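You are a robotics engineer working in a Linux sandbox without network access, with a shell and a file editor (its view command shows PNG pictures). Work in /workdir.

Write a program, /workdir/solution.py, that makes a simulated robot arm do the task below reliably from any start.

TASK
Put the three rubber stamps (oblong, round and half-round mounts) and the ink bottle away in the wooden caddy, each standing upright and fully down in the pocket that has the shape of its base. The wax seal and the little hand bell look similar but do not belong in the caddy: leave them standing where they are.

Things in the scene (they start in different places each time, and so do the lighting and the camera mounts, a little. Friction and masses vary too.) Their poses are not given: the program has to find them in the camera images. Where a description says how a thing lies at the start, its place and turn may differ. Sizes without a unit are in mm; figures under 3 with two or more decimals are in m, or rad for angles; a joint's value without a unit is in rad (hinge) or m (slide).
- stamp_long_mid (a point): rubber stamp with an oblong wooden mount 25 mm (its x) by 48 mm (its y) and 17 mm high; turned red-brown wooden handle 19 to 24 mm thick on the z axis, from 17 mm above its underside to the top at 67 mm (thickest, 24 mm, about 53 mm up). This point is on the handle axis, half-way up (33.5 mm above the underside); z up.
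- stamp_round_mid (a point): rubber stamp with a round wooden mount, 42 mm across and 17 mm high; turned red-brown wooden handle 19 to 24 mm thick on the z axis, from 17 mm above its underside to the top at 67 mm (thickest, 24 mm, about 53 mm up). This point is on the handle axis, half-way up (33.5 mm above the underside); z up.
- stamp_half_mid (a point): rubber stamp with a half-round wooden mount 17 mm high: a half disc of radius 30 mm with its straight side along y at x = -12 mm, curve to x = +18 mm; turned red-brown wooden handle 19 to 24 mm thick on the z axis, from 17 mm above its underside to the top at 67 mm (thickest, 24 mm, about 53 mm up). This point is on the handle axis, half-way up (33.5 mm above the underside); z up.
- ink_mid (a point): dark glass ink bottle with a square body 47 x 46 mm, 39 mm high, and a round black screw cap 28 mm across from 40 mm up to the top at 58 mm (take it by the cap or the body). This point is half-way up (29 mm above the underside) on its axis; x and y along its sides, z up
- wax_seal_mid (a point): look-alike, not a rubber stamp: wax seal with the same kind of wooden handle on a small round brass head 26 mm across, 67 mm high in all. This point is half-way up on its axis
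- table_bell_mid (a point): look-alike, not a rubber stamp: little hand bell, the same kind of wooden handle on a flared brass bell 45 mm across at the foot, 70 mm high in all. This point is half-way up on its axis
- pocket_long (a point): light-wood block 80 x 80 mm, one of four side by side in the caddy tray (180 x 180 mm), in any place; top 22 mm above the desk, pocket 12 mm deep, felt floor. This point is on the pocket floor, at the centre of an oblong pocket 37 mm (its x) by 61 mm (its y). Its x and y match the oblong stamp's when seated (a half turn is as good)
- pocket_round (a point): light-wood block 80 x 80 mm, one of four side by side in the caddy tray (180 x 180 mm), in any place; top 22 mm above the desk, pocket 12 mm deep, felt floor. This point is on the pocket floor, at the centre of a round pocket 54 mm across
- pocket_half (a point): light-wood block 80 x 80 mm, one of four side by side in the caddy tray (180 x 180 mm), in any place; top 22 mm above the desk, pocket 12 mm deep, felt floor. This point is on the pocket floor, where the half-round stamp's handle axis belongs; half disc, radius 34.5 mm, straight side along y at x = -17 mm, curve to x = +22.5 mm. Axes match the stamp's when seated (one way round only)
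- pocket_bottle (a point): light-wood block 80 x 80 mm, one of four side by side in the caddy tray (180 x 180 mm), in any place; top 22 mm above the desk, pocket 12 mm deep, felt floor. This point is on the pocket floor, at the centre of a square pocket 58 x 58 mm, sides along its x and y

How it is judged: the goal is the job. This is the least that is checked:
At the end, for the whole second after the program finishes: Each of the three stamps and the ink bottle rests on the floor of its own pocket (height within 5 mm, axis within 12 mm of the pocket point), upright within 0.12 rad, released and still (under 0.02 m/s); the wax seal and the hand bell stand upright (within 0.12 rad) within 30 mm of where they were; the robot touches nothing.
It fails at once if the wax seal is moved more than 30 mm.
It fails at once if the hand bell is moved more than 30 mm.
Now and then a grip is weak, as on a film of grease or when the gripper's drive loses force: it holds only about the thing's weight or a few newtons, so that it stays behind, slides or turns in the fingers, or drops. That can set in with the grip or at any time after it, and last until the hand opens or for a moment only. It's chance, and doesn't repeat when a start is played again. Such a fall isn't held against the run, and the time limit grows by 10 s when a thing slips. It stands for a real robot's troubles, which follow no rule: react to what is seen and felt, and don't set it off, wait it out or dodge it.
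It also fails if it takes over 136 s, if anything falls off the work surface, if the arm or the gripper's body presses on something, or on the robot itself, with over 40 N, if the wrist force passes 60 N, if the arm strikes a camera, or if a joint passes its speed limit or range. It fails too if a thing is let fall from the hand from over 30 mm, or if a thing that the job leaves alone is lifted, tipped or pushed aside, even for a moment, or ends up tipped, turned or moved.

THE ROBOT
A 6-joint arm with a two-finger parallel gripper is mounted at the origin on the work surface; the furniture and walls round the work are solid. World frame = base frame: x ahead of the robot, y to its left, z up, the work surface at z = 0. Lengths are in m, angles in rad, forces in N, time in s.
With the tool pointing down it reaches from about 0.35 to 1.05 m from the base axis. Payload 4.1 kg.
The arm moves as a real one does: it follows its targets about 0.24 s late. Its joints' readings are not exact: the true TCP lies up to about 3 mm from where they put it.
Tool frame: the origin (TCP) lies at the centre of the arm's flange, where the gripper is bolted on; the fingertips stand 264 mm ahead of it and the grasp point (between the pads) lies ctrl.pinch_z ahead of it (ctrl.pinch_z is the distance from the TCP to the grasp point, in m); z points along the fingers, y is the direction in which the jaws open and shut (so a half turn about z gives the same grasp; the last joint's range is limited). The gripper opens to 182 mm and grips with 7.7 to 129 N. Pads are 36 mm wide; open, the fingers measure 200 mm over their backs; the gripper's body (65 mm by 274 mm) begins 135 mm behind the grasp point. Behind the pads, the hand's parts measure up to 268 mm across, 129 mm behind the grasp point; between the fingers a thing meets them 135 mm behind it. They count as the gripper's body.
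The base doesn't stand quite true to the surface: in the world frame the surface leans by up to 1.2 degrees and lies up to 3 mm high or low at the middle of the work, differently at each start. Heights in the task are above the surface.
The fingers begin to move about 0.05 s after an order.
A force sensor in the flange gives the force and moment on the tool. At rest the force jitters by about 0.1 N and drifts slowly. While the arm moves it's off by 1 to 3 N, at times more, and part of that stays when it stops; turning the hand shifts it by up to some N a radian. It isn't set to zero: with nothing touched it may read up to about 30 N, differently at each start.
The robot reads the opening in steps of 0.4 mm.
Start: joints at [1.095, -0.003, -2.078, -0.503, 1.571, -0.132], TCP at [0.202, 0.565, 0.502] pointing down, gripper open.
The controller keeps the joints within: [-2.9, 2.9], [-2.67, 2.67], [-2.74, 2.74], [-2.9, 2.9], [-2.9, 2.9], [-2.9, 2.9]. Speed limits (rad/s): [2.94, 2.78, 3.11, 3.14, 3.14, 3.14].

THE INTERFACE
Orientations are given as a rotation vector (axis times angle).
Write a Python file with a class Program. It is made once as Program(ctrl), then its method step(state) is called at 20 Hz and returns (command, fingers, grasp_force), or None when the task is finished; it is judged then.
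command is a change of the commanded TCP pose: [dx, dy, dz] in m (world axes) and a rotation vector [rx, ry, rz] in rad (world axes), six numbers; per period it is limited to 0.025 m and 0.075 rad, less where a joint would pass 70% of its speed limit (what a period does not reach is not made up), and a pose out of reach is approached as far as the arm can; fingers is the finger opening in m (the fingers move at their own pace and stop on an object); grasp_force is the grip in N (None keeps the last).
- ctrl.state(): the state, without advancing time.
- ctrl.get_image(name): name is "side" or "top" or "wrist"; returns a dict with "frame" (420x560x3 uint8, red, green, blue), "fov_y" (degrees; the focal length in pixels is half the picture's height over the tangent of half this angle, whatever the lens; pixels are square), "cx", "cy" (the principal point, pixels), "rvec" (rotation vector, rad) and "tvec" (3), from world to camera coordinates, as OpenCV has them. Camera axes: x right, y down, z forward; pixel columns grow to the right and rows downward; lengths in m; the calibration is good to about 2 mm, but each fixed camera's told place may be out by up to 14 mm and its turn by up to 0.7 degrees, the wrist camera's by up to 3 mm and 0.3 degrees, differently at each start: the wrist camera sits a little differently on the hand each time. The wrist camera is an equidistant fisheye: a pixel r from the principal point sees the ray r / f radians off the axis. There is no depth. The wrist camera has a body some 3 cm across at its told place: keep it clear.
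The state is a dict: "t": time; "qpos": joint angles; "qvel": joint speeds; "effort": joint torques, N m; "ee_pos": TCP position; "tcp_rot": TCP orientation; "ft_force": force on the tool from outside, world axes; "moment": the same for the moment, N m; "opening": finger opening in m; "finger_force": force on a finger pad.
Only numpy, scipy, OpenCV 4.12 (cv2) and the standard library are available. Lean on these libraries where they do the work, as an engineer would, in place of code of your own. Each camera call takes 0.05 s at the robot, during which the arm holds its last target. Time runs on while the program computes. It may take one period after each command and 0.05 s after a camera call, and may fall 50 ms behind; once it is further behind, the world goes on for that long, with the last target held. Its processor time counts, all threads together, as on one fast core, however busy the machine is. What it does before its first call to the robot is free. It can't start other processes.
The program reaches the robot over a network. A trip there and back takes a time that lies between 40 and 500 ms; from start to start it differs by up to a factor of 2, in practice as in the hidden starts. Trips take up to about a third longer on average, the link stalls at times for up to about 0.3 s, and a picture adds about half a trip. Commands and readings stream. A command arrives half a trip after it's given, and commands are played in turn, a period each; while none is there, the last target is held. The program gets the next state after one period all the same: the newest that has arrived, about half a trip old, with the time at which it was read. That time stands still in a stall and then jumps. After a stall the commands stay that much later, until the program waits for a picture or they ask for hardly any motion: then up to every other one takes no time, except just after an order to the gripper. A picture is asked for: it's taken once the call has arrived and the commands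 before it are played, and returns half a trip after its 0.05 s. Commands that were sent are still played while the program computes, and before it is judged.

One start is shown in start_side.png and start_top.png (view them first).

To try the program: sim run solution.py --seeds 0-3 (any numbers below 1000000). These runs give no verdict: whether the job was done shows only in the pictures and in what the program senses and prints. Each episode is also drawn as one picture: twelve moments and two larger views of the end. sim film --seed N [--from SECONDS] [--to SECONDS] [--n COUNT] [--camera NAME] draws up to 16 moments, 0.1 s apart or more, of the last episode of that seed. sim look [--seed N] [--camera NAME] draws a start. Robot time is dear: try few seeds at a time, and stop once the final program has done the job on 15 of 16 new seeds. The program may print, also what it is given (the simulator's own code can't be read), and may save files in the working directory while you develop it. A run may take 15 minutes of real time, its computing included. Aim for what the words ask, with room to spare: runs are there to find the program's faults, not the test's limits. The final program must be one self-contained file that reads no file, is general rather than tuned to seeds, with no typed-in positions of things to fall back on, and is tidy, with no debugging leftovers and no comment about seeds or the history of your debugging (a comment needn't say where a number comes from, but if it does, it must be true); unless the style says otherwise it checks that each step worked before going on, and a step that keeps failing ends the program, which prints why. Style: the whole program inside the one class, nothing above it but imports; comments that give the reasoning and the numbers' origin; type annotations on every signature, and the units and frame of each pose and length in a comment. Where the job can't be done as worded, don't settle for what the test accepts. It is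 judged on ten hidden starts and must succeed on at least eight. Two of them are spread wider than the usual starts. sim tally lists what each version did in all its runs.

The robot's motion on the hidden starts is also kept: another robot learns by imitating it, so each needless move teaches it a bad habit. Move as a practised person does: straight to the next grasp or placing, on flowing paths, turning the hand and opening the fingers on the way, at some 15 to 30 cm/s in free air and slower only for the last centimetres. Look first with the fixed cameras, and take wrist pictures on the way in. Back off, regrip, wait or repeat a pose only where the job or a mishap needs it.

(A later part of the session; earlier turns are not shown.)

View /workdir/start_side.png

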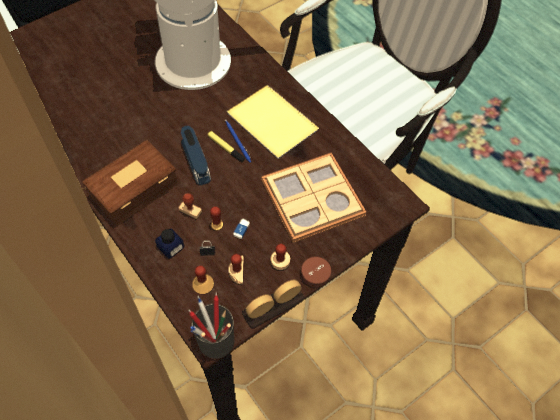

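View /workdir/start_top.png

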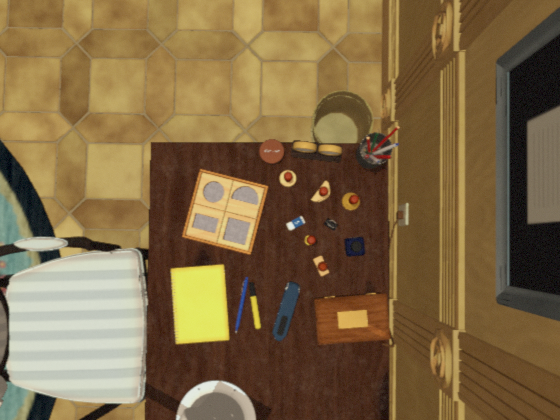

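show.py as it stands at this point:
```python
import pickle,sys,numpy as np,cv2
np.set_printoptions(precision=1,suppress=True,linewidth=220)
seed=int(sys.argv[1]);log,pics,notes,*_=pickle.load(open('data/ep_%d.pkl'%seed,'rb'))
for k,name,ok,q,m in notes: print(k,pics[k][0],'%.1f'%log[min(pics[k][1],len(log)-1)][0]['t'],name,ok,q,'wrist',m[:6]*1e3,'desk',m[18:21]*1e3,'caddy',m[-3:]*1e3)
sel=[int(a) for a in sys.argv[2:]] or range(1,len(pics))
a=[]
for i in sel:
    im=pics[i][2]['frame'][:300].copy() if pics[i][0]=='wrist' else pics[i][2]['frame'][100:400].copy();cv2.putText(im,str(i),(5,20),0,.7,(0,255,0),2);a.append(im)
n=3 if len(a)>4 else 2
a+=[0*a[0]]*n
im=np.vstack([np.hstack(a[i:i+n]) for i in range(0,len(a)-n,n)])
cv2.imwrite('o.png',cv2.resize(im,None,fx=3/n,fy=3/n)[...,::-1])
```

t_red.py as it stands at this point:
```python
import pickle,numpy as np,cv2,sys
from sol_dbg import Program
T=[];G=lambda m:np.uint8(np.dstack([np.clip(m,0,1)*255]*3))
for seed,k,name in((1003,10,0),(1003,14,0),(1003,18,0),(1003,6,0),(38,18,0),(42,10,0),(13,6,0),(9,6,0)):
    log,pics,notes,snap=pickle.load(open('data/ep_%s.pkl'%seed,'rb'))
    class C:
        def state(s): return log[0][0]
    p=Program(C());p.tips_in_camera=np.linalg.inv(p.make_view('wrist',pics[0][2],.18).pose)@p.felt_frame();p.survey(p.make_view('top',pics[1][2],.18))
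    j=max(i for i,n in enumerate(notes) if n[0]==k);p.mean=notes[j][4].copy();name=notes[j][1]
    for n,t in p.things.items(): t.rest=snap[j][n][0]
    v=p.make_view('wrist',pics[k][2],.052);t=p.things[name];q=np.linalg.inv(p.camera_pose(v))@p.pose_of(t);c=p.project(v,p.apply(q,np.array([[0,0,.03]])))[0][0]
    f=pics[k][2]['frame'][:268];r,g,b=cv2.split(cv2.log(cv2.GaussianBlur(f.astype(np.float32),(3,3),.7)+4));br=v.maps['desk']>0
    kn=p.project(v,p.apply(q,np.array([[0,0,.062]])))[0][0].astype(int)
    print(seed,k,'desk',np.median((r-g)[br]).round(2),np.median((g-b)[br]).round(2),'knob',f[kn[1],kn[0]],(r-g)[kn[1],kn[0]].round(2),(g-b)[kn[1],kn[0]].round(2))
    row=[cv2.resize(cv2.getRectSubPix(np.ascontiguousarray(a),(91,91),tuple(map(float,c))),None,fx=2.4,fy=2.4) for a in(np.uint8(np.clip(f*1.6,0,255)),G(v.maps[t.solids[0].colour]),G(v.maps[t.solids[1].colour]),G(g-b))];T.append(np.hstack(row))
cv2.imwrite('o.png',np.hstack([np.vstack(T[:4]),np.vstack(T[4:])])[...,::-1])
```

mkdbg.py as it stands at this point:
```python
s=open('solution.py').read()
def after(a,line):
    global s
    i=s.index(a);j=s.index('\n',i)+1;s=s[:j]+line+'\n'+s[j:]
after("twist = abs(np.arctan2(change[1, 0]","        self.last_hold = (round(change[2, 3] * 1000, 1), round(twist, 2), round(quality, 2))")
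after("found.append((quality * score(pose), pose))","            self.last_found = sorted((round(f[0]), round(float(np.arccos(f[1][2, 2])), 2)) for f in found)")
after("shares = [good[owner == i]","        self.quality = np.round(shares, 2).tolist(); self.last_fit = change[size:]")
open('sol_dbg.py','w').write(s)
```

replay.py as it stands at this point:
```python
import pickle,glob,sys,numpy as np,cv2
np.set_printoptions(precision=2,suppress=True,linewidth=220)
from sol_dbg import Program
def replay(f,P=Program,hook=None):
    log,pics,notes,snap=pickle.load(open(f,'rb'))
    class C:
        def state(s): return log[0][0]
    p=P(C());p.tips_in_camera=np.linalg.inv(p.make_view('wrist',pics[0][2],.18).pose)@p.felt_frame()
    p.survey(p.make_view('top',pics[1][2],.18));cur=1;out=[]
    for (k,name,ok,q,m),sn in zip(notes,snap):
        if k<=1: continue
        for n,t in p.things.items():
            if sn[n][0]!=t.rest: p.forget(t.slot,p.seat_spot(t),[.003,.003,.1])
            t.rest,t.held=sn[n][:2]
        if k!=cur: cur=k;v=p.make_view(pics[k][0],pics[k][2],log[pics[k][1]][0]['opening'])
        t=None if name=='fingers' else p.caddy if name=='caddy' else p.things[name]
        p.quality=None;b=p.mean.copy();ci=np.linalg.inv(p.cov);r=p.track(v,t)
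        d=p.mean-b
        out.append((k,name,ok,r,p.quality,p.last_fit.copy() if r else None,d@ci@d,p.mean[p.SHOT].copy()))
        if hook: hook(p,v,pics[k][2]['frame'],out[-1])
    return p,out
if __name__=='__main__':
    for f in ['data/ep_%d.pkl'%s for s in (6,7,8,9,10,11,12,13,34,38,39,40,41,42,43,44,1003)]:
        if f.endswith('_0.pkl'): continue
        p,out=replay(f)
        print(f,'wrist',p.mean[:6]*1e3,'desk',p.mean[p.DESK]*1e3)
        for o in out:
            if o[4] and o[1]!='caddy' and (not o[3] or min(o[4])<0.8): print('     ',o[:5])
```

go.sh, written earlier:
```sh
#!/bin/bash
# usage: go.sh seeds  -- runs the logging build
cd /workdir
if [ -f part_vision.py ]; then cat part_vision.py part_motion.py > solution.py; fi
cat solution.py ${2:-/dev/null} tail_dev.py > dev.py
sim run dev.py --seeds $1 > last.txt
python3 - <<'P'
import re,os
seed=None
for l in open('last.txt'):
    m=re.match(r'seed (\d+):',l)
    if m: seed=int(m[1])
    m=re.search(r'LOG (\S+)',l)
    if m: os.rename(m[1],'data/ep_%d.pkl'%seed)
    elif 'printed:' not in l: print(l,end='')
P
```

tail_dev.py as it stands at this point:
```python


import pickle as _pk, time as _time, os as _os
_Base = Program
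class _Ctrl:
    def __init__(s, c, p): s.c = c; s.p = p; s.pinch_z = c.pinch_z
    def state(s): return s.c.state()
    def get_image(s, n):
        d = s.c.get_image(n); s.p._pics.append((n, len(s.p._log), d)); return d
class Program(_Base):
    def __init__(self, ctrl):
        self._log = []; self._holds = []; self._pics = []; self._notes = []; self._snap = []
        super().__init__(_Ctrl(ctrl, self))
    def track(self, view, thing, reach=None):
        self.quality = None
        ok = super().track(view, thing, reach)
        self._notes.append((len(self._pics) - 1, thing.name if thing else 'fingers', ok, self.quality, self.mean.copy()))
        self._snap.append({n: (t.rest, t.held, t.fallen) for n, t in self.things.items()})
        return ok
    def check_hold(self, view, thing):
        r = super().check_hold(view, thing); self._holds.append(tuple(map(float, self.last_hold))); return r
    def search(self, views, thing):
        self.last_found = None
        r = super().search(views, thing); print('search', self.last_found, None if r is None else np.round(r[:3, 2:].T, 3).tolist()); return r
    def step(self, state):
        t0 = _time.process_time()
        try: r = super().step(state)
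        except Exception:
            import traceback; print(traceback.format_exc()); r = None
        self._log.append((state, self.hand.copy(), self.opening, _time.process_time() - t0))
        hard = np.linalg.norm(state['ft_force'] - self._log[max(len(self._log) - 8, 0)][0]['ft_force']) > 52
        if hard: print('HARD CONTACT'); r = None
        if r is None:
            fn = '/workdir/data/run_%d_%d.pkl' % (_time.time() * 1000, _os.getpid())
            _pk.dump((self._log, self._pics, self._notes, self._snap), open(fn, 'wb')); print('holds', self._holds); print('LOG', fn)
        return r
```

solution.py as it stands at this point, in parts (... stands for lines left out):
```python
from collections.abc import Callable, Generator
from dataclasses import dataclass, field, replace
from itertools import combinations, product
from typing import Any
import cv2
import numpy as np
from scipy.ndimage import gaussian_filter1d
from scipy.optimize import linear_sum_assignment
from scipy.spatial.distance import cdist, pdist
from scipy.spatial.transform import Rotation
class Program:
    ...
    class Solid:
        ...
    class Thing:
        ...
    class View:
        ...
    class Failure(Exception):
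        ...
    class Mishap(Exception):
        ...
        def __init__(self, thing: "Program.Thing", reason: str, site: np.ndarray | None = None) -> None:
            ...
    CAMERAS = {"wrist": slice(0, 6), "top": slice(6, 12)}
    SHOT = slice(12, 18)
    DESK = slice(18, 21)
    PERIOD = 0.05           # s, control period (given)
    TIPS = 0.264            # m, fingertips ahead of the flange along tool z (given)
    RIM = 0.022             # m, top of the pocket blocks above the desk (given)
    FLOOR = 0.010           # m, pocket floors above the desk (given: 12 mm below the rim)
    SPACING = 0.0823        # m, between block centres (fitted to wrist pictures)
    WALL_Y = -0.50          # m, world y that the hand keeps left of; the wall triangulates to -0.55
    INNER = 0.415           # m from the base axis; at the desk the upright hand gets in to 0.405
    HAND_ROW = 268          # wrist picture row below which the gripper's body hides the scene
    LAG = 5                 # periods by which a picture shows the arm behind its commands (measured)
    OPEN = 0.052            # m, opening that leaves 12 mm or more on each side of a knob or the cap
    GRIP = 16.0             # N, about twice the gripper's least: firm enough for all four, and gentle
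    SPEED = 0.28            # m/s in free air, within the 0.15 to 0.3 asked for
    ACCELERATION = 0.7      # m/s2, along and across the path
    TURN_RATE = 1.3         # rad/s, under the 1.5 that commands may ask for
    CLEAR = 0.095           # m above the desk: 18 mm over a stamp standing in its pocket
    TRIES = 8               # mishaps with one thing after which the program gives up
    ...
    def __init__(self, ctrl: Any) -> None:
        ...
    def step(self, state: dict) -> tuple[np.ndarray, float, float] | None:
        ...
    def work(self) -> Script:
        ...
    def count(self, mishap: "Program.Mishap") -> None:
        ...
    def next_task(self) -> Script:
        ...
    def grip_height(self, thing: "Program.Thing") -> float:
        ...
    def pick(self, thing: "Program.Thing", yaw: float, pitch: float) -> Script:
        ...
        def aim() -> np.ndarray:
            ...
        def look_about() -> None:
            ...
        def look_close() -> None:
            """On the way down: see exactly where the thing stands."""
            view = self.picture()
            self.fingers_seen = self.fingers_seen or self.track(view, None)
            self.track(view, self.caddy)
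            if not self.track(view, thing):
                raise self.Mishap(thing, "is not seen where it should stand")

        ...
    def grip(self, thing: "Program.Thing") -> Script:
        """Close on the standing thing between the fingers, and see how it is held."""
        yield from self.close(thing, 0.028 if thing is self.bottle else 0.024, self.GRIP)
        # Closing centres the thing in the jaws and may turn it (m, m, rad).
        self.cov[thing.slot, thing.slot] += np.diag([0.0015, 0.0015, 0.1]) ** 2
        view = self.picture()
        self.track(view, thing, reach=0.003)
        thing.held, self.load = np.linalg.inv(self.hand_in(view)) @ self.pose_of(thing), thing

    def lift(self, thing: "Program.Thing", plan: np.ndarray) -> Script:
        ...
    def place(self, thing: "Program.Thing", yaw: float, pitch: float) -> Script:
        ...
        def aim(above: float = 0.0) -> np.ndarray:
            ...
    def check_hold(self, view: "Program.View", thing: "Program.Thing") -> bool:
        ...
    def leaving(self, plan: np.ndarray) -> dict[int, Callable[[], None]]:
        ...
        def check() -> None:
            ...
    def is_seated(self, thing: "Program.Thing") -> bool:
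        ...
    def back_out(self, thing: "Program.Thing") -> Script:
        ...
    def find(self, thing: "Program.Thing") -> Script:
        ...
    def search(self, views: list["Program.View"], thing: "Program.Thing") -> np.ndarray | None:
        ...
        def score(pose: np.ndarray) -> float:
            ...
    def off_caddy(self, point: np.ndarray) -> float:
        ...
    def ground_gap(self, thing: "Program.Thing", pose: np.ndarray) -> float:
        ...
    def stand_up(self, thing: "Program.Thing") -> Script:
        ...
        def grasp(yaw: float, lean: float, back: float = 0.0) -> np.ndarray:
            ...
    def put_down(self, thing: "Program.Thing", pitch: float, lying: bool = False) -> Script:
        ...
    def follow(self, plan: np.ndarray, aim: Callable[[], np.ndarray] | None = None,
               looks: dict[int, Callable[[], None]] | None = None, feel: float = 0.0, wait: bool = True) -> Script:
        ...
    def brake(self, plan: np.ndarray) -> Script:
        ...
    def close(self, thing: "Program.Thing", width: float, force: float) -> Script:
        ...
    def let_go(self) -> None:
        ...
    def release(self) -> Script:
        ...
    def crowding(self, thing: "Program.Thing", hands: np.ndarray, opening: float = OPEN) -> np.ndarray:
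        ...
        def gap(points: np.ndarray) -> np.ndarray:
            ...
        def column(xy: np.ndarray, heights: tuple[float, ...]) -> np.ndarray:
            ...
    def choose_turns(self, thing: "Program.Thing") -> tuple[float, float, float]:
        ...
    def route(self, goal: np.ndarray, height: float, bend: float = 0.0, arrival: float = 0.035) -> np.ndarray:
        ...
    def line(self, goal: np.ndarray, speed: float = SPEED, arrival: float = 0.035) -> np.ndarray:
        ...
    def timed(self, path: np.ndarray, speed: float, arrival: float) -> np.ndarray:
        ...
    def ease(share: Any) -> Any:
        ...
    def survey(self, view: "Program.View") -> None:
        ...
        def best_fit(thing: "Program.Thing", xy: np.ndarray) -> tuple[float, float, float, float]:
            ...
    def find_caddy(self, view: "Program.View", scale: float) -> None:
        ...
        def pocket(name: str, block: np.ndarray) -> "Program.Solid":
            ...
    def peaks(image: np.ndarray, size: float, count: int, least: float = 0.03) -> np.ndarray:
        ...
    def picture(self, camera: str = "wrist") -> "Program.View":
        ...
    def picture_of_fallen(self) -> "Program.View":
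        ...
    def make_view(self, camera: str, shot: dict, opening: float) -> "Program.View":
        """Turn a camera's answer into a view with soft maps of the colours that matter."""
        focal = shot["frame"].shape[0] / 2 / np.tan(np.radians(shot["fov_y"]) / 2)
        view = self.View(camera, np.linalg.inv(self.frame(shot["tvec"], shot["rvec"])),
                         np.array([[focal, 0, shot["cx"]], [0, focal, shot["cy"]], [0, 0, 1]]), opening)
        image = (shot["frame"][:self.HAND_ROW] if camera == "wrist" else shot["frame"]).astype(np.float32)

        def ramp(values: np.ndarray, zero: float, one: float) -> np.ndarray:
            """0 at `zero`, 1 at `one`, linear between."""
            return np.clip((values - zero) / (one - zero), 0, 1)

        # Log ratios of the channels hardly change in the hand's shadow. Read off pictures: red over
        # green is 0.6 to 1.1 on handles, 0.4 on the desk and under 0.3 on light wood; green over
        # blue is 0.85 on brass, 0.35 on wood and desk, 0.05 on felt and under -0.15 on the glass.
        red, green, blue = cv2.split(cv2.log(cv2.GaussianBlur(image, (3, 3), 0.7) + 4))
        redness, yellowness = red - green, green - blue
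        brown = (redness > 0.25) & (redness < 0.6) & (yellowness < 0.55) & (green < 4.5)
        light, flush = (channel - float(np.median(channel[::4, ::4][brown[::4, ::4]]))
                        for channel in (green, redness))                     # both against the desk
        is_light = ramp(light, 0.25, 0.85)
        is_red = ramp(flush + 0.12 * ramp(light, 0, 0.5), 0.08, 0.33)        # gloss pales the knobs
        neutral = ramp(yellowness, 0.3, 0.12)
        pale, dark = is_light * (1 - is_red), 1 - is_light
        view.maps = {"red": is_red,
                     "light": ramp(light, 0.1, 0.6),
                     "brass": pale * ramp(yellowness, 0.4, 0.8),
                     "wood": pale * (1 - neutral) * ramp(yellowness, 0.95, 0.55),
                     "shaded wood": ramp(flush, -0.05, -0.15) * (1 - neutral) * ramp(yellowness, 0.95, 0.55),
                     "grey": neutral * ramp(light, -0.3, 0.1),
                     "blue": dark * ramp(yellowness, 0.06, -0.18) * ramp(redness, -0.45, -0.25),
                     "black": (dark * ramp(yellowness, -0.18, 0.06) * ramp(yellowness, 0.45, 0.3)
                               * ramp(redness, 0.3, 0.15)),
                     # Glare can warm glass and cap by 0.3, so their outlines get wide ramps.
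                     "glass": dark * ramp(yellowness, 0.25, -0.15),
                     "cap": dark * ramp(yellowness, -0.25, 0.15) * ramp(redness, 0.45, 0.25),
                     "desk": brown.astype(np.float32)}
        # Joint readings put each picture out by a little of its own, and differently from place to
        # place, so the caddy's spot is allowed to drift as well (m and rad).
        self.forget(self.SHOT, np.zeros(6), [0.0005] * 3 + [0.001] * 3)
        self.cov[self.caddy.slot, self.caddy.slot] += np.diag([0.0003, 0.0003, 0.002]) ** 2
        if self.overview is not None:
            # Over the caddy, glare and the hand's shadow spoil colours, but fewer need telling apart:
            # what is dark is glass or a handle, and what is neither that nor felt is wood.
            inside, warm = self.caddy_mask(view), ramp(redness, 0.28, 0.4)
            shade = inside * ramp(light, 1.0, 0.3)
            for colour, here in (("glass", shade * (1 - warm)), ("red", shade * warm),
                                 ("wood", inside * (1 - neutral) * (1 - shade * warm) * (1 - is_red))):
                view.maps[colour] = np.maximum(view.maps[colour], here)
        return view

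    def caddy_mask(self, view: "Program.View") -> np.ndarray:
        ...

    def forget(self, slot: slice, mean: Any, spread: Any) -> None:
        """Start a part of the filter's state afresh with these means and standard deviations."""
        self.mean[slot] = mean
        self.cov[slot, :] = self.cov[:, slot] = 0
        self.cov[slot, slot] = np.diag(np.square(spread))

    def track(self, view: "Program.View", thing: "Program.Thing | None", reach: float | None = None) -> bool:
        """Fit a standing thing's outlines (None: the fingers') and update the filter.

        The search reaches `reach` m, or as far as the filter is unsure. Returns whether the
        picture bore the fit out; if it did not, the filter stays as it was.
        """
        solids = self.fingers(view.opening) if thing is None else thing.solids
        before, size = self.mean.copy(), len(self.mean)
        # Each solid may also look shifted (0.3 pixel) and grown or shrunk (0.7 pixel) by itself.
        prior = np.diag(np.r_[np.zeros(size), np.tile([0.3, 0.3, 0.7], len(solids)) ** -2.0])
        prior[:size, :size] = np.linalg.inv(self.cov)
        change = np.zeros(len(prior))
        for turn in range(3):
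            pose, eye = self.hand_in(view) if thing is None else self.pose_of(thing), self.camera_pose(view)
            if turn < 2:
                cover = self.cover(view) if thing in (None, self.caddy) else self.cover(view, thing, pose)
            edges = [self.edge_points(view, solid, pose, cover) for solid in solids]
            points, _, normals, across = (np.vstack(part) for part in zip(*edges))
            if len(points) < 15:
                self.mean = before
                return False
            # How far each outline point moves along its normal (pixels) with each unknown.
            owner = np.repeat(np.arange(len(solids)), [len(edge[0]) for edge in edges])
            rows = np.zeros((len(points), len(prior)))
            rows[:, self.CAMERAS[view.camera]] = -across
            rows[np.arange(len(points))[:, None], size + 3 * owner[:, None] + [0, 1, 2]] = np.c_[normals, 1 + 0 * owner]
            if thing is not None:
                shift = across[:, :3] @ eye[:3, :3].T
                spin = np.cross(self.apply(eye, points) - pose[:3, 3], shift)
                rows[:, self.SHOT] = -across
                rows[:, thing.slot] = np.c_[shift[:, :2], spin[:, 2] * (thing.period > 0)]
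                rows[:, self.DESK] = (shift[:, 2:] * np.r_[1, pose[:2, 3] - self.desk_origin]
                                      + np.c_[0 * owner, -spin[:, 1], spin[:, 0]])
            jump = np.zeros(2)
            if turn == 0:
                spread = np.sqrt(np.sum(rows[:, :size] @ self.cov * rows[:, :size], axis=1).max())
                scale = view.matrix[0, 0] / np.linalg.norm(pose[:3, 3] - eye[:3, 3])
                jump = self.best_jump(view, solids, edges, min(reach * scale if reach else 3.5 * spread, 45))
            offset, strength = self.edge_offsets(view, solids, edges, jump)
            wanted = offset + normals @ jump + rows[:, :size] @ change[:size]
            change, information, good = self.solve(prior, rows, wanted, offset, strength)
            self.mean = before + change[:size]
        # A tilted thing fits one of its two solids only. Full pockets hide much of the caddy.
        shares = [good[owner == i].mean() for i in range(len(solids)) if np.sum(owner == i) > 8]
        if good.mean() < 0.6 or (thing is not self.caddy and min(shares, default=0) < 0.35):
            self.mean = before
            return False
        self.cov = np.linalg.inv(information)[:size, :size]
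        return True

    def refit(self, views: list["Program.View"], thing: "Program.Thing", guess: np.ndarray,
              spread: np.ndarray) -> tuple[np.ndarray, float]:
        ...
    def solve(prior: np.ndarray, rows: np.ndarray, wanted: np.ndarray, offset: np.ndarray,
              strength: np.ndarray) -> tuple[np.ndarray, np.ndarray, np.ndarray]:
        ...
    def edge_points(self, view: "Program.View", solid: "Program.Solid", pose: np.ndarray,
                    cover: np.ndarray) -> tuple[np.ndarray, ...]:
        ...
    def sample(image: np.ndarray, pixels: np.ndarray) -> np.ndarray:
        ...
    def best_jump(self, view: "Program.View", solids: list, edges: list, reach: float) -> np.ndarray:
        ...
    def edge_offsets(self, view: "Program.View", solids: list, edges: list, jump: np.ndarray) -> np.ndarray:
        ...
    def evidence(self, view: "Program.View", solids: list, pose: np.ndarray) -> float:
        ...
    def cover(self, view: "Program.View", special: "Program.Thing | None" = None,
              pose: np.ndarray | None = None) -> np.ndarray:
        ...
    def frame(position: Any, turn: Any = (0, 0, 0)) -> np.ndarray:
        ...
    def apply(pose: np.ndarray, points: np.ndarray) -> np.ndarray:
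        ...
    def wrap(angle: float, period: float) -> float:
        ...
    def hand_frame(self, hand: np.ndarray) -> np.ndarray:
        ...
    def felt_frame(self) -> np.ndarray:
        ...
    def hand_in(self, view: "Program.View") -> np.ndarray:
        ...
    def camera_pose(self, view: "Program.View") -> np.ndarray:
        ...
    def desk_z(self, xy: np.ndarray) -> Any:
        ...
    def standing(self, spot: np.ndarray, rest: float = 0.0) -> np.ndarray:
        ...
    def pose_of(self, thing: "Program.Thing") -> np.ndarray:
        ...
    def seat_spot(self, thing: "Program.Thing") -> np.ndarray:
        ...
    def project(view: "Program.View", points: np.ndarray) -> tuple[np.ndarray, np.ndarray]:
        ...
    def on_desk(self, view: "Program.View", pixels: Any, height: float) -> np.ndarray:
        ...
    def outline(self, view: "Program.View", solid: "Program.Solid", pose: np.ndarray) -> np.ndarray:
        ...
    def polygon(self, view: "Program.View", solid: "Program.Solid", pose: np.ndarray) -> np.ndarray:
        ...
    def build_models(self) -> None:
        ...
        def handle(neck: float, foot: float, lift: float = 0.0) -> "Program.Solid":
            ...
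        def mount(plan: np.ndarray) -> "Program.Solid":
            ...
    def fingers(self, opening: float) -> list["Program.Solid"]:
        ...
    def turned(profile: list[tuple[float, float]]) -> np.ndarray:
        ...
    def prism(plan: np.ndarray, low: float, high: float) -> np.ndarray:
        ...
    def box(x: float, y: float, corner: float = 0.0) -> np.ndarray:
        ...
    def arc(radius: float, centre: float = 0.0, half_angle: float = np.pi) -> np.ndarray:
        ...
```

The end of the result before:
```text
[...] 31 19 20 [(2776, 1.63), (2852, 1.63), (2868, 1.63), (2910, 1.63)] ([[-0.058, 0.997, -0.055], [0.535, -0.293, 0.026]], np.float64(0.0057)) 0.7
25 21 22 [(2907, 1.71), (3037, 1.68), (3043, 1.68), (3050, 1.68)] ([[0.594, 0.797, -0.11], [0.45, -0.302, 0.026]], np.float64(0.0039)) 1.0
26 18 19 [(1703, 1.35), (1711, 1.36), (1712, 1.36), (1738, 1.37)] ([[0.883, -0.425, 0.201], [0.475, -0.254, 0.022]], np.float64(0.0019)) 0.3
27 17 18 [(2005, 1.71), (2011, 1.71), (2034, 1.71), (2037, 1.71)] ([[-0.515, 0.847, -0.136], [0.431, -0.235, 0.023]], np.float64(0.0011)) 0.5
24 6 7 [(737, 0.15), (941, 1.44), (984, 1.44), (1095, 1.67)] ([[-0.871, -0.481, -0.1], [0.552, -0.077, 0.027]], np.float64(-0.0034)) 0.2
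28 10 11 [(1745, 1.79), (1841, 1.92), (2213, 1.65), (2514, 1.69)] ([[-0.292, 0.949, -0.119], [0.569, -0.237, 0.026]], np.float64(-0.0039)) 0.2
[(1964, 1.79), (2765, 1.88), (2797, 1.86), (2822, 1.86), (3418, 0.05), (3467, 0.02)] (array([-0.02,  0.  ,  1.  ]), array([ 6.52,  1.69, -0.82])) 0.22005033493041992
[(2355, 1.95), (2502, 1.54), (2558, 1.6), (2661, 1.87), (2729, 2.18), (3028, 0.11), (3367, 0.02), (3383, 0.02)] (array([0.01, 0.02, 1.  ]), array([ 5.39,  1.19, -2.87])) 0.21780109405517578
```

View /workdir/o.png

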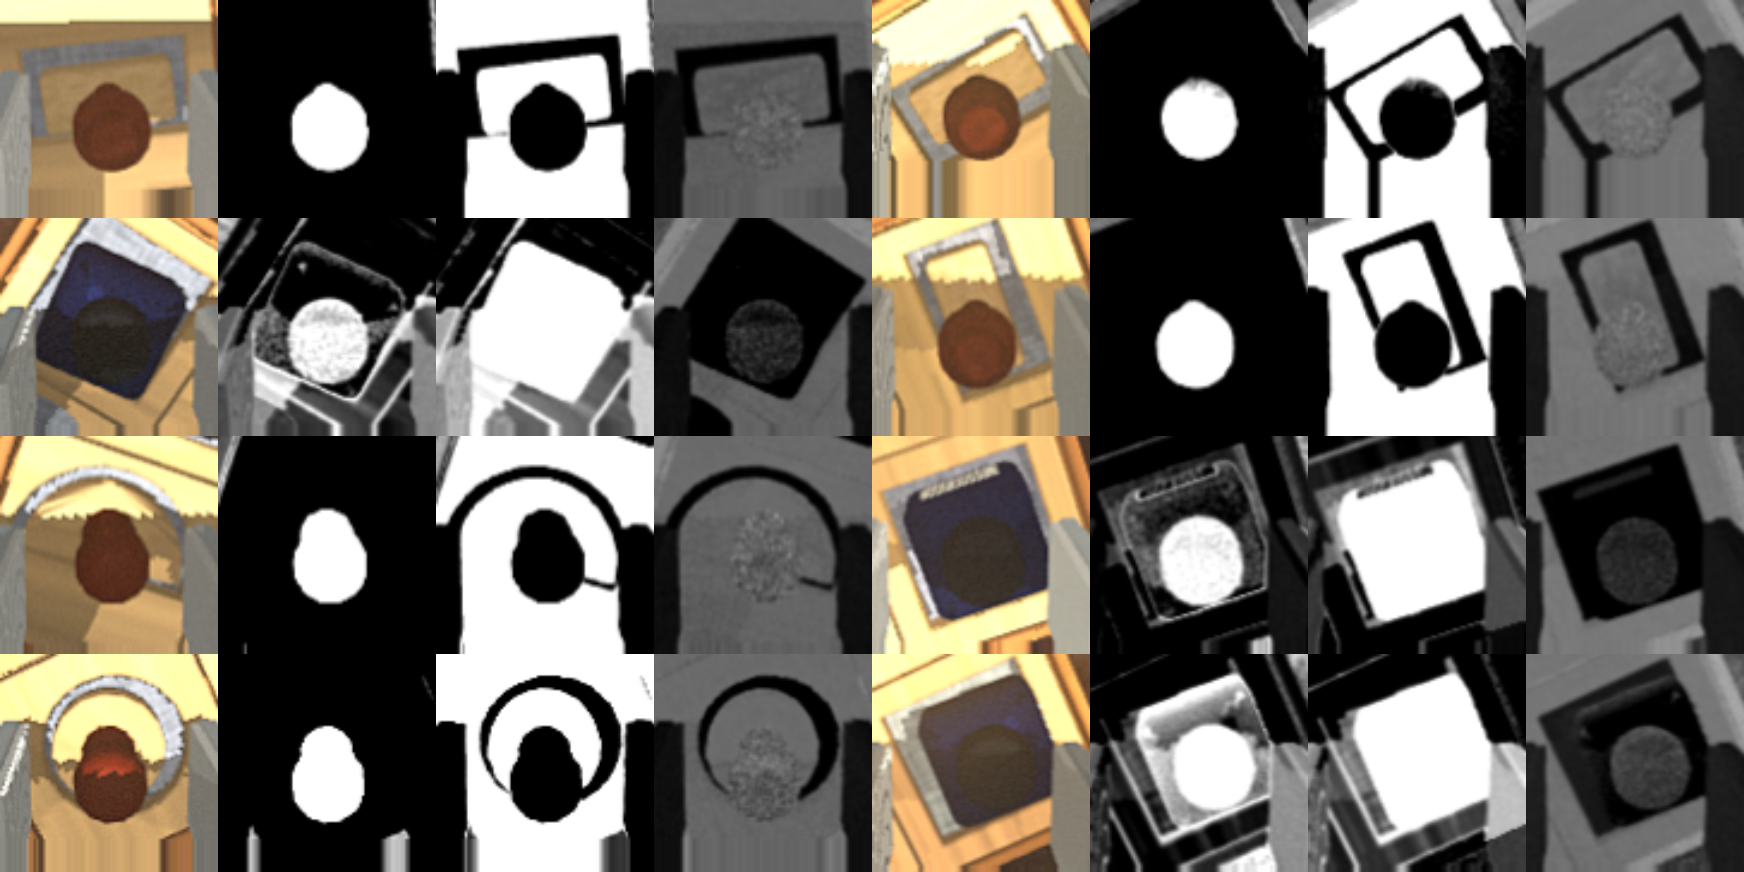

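```bash
cd /workdir && md5sum solution.py && sim run solution.py --seeds 2000-2007 | grep -v "printed:"
```

```text
c4851dbe3979bdf8c9cf9f5d3280e0a4  solution.py
seed 2000: ran (50.14 s, 5.83 s of it while the program computed)
  peaks (forces smoothed over 0.04 s; joint_speed as a share of its limit): {'wrist_N': 2.09, 'joint_speed': 0.21}
    4.0 s: the oblong stamp is not seen where it should stand.
    10.4 s: the oblong stamp is not seen where it should stand.
    17.1 s: the oblong stamp is not seen where it should stand.
    23.4 s: the oblong stamp is not seen where it should stand.
    29.7 s: the oblong stamp is not seen where it should stand.
    36.2 s: the oblong stamp is not seen where it should stand.
    42.4 s: the oblong stamp is not seen where it should stand.
    Stopped: the oblong stamp is not seen where it should stand, after 8 tries.
seed 2001: ran (32.92 s, 0.16 s of it while the program computed)
  peaks (forces smoothed over 0.04 s; joint_speed as a share of its limit): {'wrist_N': 8.23, 'joint_speed': 0.4}
    All four things are in their pockets.
seed 2002: ran (31.0 s, 0.17 s of it while the program computed)
  peaks (forces smoothed over 0.04 s; joint_speed as a share of its limit): {'wrist_N': 8.47, 'joint_speed': 0.35}
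    All four things are in their pockets.
seed 2003: ran (32.12 s, 0.17 s of it while the program computed)
  peaks (forces smoothed over 0.04 s; joint_speed as a share of its limit): {'wrist_N': 8.81, 'joint_speed': 0.26}
    All four things are in their pockets.
seed 2004: ran (33.98 s, 0.16 s of it while the program computed)
  peaks (forces smoothed over 0.04 s; joint_speed as a share of its limit): {'wrist_N': 12.13, 'joint_speed': 0.33}
    18.3 s: the half-round stamp is gripped too weakly.
    All four things are in their pockets.
seed 2005: ran (31.89 s, 0.16 s of it while the program computed)
  peaks (forces smoothed over 0.04 s; joint_speed as a share of its limit): {'wrist_N': 8.6, 'joint_speed': 0.42}
    All four things are in their pockets.
seed 2006: ran (32.44 s, 0.17 s of it while the program computed)
  peaks (forces smoothed over 0.04 s; joint_speed as a share of its limit): {'wrist_N': 9.56, 'joint_speed': 0.34}
    11.8 s: the oblong stamp is gripped too weakly.
    All four things are in their pockets.
seed 2007: ran (40.35 s, 0.14 s of it while the program computed)
  peaks (forces smoothed over 0.04 s; joint_speed as a share of its limit): {'wrist_N': 13.7, 'joint_speed': 0.42}
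    12.4 s: the ink bottle slipped out of the fingers.
    15.7 s: the ink bottle slipped out of the fingers.
    All four things are in their pockets.
seed 2000 drawn, picture: /workdir/pics/film_87_2000.png
seed 2001 drawn, picture: /workdir/pics/film_87_2001.png
seed 2002 drawn, picture: /workdir/pics/film_87_2002.png
seed 2003 drawn, picture: /workdir/pics/film_87_2003.png
seed 2004 drawn, picture: /workdir/pics/film_87_2004.png
seed 2005 drawn, picture: /workdir/pics/film_87_2005.png
seed 2006 drawn, picture: /workdir/pics/film_87_2006.png
seed 2007 drawn, picture: /workdir/pics/film_87_2007.png
8 run
```

```bash
cd /workdir && export OMP_NUM_THREADS=1 OPENBLAS_NUM_THREADS=1; cat > patch_short.py <<'E'

_P0 = Program
class Program(_P0):
    TRIES = 2
E
./go.sh 2000 patch_short.py | grep -v drawn; python3 show.py 2000 1 2 3 4 5 7| cut -c1-90 | tail -n +8; cp o.png o1.png
sed -i 's/^for seed,k,name in.*/for seed,k,name in((2000,3,0),(2000,4,0),(2000,6,0),(2000,7,0),(38,15,0),(1003,7,0),(42,7,0),(13,7,0)):/' t_red.py; python3 t_red.py
```

View /workdir/o1.png

View /workdir/o.png

```text
seed 2000: ran (11.84 s, 1.14 s of it while the program computed)
  peaks (forces smoothed over 0.04 s; joint_speed as a share of its limit): {'wrist_N': 2.07, 'joint_speed': 0.21}
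    4.0 s: the oblong stamp is not seen where it should stand.
    search [(551, 0.03), (604, 0.05), (1129, 0.01), (1389, 0.02), (1391, 0.02), (1392, 0.02), (1394, 0.02), (1423, 0.02)] [[0.006, 0.018, 1.0], [0.538, -0.112, 0.005]]
    Stopped: the oblong stamp is not seen where it should stand, after 2 tries.
    holds []
1 run
2 wrist 3.0 caddy True [0.89, 0.85, 1.0, 0.96, 0.99] wrist [ 0.1 -0.2 -0.2  0.8 -0.8  0.5]
2 wrist 3.0 oblong stamp False None wrist [ 0.1 -0.2 -0.2  0.8 -0.8  0.5] desk [ -0.7   2.
2 wrist 3.0 round stamp False None wrist [ 0.1 -0.2 -0.2  0.8 -0.8  0.5] desk [ -0.7   2.7
2 wrist 3.0 half-round stamp False None wrist [ 0.1 -0.2 -0.2  0.8 -0.8  0.5] desk [ -0.7 
2 wrist 3.0 ink bottle False None wrist [ 0.1 -0.2 -0.2  0.8 -0.8  0.5] desk [ -0.7   2.7 
2 wrist 3.0 wax seal False None wrist [ 0.1 -0.2 -0.2  0.8 -0.8  0.5] desk [ -0.7   2.7 -1
2 wrist 3.0 hand bell False None wrist [ 0.1 -0.2 -0.2  0.8 -0.8  0.5] desk [ -0.7   2.7 -
3 wrist 3.7 fingers True [0.97, 1.0] wrist [ 1.1  0.3 -0.2  3.5 -1.2 -0.3] desk [-0.7  2.9
3 wrist 3.7 caddy True [0.66, 0.9, 1.0, 0.95, 0.87] wrist [ 1.2  0.3 -0.1  3.5 -1.3  0.1] 
3 wrist 3.7 oblong stamp False [0.0, 0.82] wrist [ 1.2  0.3 -0.1  3.5 -1.3  0.1] desk [ -0
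4 wrist 4.7 oblong stamp False [0.0, 0.83] wrist [ 1.2  0.3 -0.1  3.5 -1.3  0.1] desk [ -0
5 wrist 6.6 caddy True [0.97, 0.94, 0.94] wrist [ 1.2 -0.   0.1  2.3 -1.4  0.9] desk [  0.
6 wrist 8.1 caddy True [0.37, 0.88, 0.96, 0.73] wrist [ 1.2 -0.   0.1  2.  -1.3  0.7] desk
6 wrist 8.1 oblong stamp True [1.0, 0.96] wrist [ 1.2 -0.   0.1  2.  -1.3  0.7] desk [  0.
7 wrist 10.2 caddy True [0.54, 0.93, 0.93, 0.83] wrist [ 1.2 -0.1  0.1  1.7 -1.4  0.8] des
7 wrist 10.2 oblong stamp False [0.32, 0.87] wrist [ 1.2 -0.1  0.1  1.7 -1.4  0.8] desk [ 
2000 3 desk 0.39 0.38 knob [74 42 33] 0.54 0.3
2000 4 desk 0.4 0.38 knob [73 43 26] 0.53 0.36
2000 6 desk 0.38 0.36 knob [148  62  31] 0.81 0.57
2000 7 desk 0.4 0.38 knob [73 42 25] 0.49 0.36
38 15 desk 0.39 0.31 knob [130  71  45] 0.64 0.44
1003 7 desk 0.36 0.28 knob [74 38 25] 0.62 0.36
42 7 desk 0.36 0.31 knob [91 50 36] 0.6 0.29
13 7 desk 0.36 0.28 knob [122  61  43] 0.67 0.34
```

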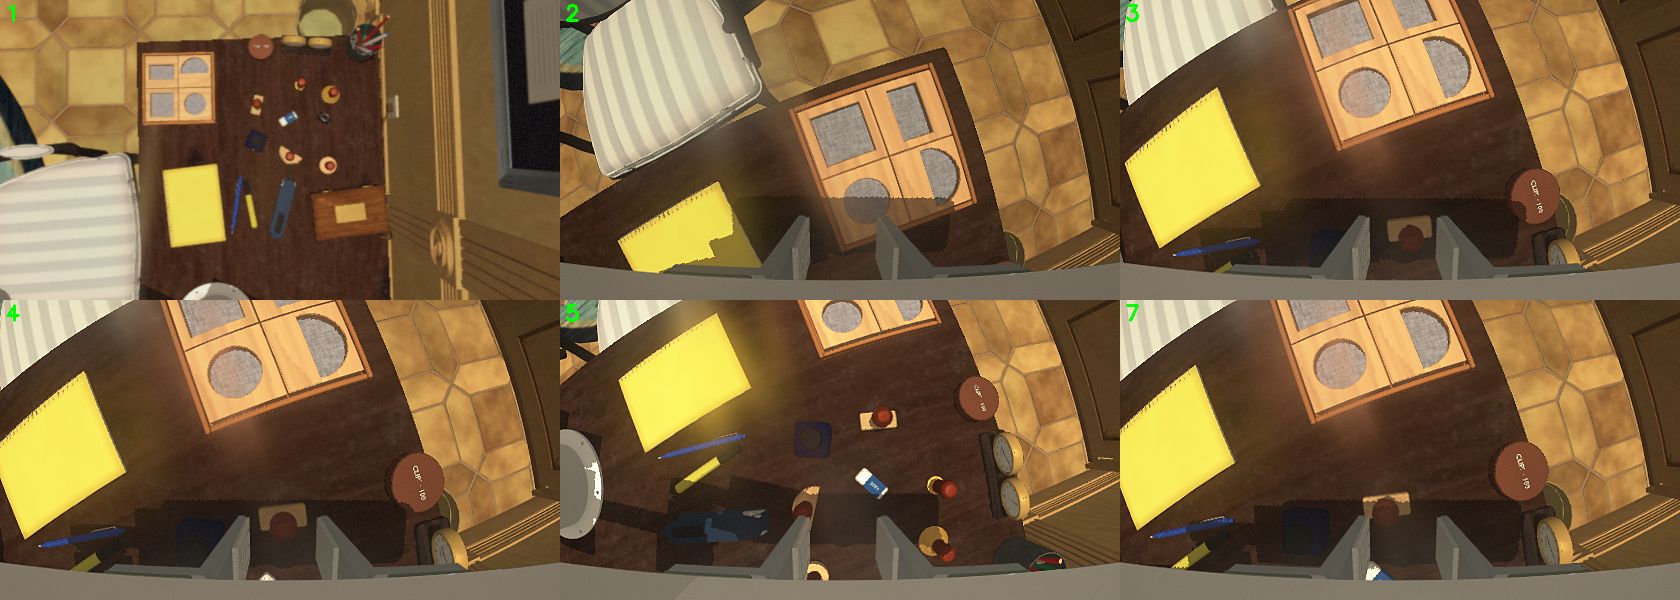

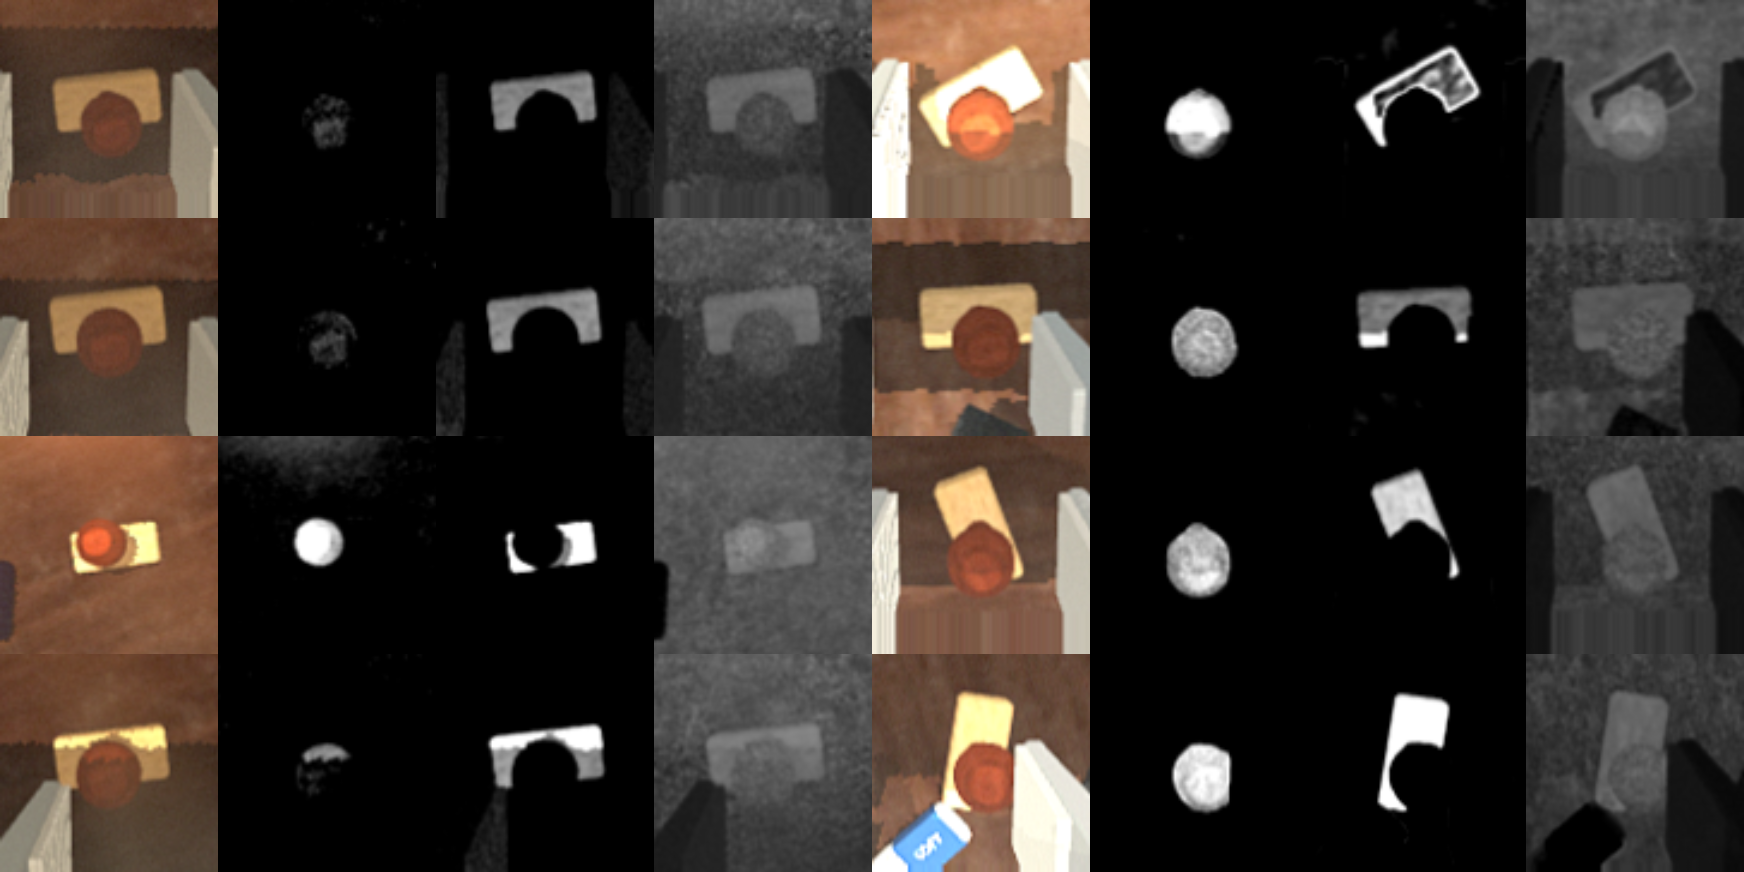

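```bash
cd /workdir && export OMP_NUM_THREADS=1 OPENBLAS_NUM_THREADS=1; python3 - <<'E'
s=open('solution.py').read()
def rep(a,b):
    global s
    assert s.count(a)==1,(s.count(a),a)
    s=s.replace(a,b)
rep('''        is_light = ramp(light, 0.25, 0.85)
        is_red = ramp(flush + 0.12 * ramp(light, 0, 0.5), 0.08, 0.33)        # gloss pales the knobs
        neutral = ramp(yellowness, 0.3, 0.12)
        pale, dark = is_light * (1 - is_red), 1 - is_light
''','''        # In shadow and haze the desk is darker and greyer, and so are the things that stand there.
        ground = np.float32((light < 0.15) & (redness > 0.1) & (flush < 0.05))
        dimming, fading = (np.minimum(cv2.blur(channel * ground, (55, 55)) / (cv2.blur(ground, (55, 55)) + 0.05), 0)
                           for channel in (light, flush))
        is_red = ramp(flush - fading + 0.12 * ramp(light, 0, 0.5), 0.08, 0.33)       # gloss pales the knobs
        neutral = ramp(yellowness, 0.3, 0.12)
        pale, dark = ramp(light - dimming, 0.25, 0.85) * (1 - is_red), ramp(light, 0.85, 0.25)
''')
rep('''            if not self.track(view, thing):
                raise self.Mishap(thing, "is not seen where it should stand")
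''','''            # After a mishap it has just been found from a better viewpoint, which is good enough.
            if not self.track(view, thing, whole=False) and not thing.mishaps:
                raise self.Mishap(thing, "is not seen where it should stand")
''')
rep("        self.track(view, thing, reach=0.003)\n","        self.track(view, thing, reach=0.003, whole=False)\n")
rep('''    def track(self, view: "Program.View", thing: "Program.Thing | None", reach: float | None = None) -> bool:
''','''    def track(self, view: "Program.View", thing: "Program.Thing | None", reach: float | None = None,
              whole: bool = True) -> bool:
''')
rep('''        The search reaches `reach` m, or as far as the filter is unsure. Returns whether the
        picture bore the fit out; if it did not, the filter stays as it was.
''','''        The search reaches `reach` m, or as far as the filter is unsure. Returns whether the
        picture bore the fit out, for the `whole` thing or else for one of its solids; if it did
        not, the filter stays as it was.
''')
rep('''        if good.mean() < 0.6 or (thing is not self.caddy and min(shares, default=0) < 0.35):
''','''        fits = good.mean() >= 0.6 and (thing is self.caddy or min(shares, default=0) >= 0.35)
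        if not (fits or not whole and max(shares, default=0) > 0.75):
''')
open('solution.py','w').write(s)
t=open('tail_dev.py').read().replace("reach=None):","reach=None, whole=True):").replace("thing, reach)","thing, reach, whole)");open('tail_dev.py','w').write(t)
E
python3 mkdbg.py; sed -i 's/44,1003)\]/44,1003,2000)]/' replay.py; python3 replay.py | cut -c1-100 ; python3 t_search.py | cut -c1-150; python3 t_red.py > /dev/null;  for k in "" 1 2; do cp looks/ref.pkl /tmp/ref.pkl; python3 t_looks.py $k | grep -v '^ *\[ *[0-9\[(]' ; cp /tmp/ref.pkl looks/ref.pkl; done
```

View /workdir/o.png

```text
data/ep_6.pkl wrist [-0.69 -0.98  0.68  0.89  1.48  2.81] desk [  3.71 -13.45   3.93]
      (3, 'ink bottle', True, True, [1.0, 0.79])
      (4, 'ink bottle', True, True, [0.94, 0.43])
data/ep_7.pkl wrist [ 1.26 -0.27  0.85  3.73 -0.47  3.75] desk [ 4.64 11.58 16.33]
      (11, 'ink bottle', True, True, [1.0, 0.79])
      (12, 'ink bottle', True, True, [1.0, 0.5])
      (14, 'ink bottle', True, True, [0.97, 0.79])
data/ep_8.pkl wrist [ 1.88 -0.89 -0.32  2.04 -3.16 -0.6 ] desk [-0.3  -2.01  1.24]
      (12, 'ink bottle', True, True, [1.0, 0.48])
      (14, 'ink bottle', True, True, [1.0, 0.78])
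      (15, 'ink bottle', True, True, [0.94, 0.39])
data/ep_9.pkl wrist [-0.5  -0.15 -0.25  0.5  -1.54  0.33] desk [ -1.88 -12.95  -2.96]
      (4, 'ink bottle', True, True, [0.75, 1.0])
      (6, 'ink bottle', False, True, [0.68, 0.98])
data/ep_10.pkl wrist [ 2.15 -2.16 -0.77 -0.27  1.91  3.63] desk [  0.93 -11.78   8.76]
data/ep_11.pkl wrist [ 0.35 -1.8  -1.75  3.5  -4.82  0.97] desk [-3.13 13.2  -2.33]
data/ep_12.pkl wrist [0.41 0.19 1.13 1.19 1.76 0.72] desk [  1.05  14.36 -11.16]
data/ep_13.pkl wrist [-0.69 -1.25  0.2  -3.69 -2.63  0.7 ] desk [ 1.23 -8.97  1.13]
      (4, 'ink bottle', True, True, [0.76, 0.56])
      (6, 'ink bottle', True, True, [0.97, 0.7])
data/ep_34.pkl wrist [ 1.94 -2.3  -0.4   0.27 -2.49  1.71] desk [-1.91 -0.96  4.91]
data/ep_38.pkl wrist [ 0.09 -1.38 -0.14  2.75 -0.9  -0.23] desk [ -0.94  13.84 -11.72]
      (4, 'ink bottle', True, True, [0.67, 1.0])
data/ep_39.pkl wrist [-0.6   0.92  0.92  2.07 -0.44  2.42] desk [ 5.46 14.62 20.6 ]
data/ep_40.pkl wrist [ 2.22 -0.29 -0.69  2.76  1.06  1.35] desk [ -1.23 -12.13 -11.35]
      (12, 'ink bottle', True, True, [1.0, 0.79])
data/ep_41.pkl wrist [ 0.64  0.92  0.92  2.39 -1.76  0.31] desk [ -0.38   7.06 -17.97]
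data/ep_42.pkl wrist [ 1.54 -1.09  0.75 -1.82  0.17  2.44] desk [ 4.38  2.18 13.35]
      (18, 'ink bottle', True, True, [0.61, 1.0])
data/ep_43.pkl wrist [ 0.59  2.04  0.3   1.78 -1.38 -1.08] desk [ 2.4   7.12 -0.26]
data/ep_44.pkl wrist [ 2.67 -0.54  0.1   4.73 -2.34  0.37] desk [ -2.21  11.38 -14.98]
data/ep_1003.pkl wrist [ 0.24 -1.73 -0.31  0.28  0.19  3.11] desk [ 1.93  1.29 12.47]
      (14, 'ink bottle', True, True, [0.92, 0.74])
data/ep_2000.pkl wrist [ 1.18 -0.07  0.14  1.93 -1.21  1.02] desk [  0.09   1.18 -20.81]
      (7, 'oblong stamp', False, True, [0.56, 0.9])
32 10 11 [(1618, 1.42), (1739, 1.36), (1743, 1.41), (2007, 1.51)] ([[0.536, -0.842, 0.061], [0.556, -0.085, 0.017]], np.float64(-0.0027)) 0.7
32 12 13 [(2311, 1.58), (2511, 1.59), (2537, 1.59), (2568, 1.66)] ([[0.543, -0.834, -0.093], [0.554, -0.084, 0.022]], np.float64(0.0002)) 0.4
29 6 7 [(1182, 1.86), (1741, 1.86), (1741, 1.86), (1746, 1.85)] ([[-0.1, 0.955, -0.28], [0.585, -0.118, 0.028]], np.float64(-0.002)) 0.7
30 17 18 [(2180, 1.5), (2247, 1.39), (2284, 1.38), (2299, 1.39)] ([[0.953, -0.24, 0.184], [0.582, -0.346, 0.009]], np.float64(-0.0054)) 0.9
31 19 20 [(2786, 1.63), (2861, 1.63), (2876, 1.63), (2921, 1.63)] ([[-0.058, 0.997, -0.055], [0.535, -0.293, 0.026]], np.float64(0.0057)) 1.0
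25 21 22 [(2834, 1.67), (3113, 1.68), (3145, 1.68), (3146, 1.68)] ([[0.593, 0.798, -0.111], [0.45, -0.302, 0.025]], np.float64(0.0035)) 1.3
26 18 19 [(1691, 1.36), (1731, 1.35), (1734, 1.36), (1773, 1.37)] ([[0.882, -0.426, 0.203], [0.475, -0.254, 0.022]], np.float64(0.0018)) 0.3
27 17 18 [(2010, 1.71), (2019, 1.71), (2039, 1.71), (2043, 1.71)] ([[-0.515, 0.846, -0.137], [0.431, -0.235, 0.023]], np.float64(0.001)) 0.3
24 6 7 [(737, 0.15), (941, 1.44), (984, 1.44), (1095, 1.67)] ([[-0.871, -0.481, -0.1], [0.552, -0.077, 0.027]], np.float64(-0.0034)) 0.2
28 10 11 [(1745, 1.79), (1841, 1.92), (2213, 1.65), (2514, 1.69)] ([[-0.292, 0.949, -0.119], [0.569, -0.237, 0.026]], np.float64(-0.0039)) 0.2
looks/top_177.png ink bottle [0.61, 1.0, 1.0, 1.0, 1.0, 1.0]
moved []
looks/top_177.png ink bottle [0.6, 1.0, 1.0, 1.0, 1.0, 1.0]
looks/top_287.png  [0.72, 1.0, 1.0, 0.56, 0.94, 1.0, 0.88]
moved []
looks/top_177.png ink bottle [0.55, 1.0, 1.0, 1.0, 1.0, 1.0]
moved []
```

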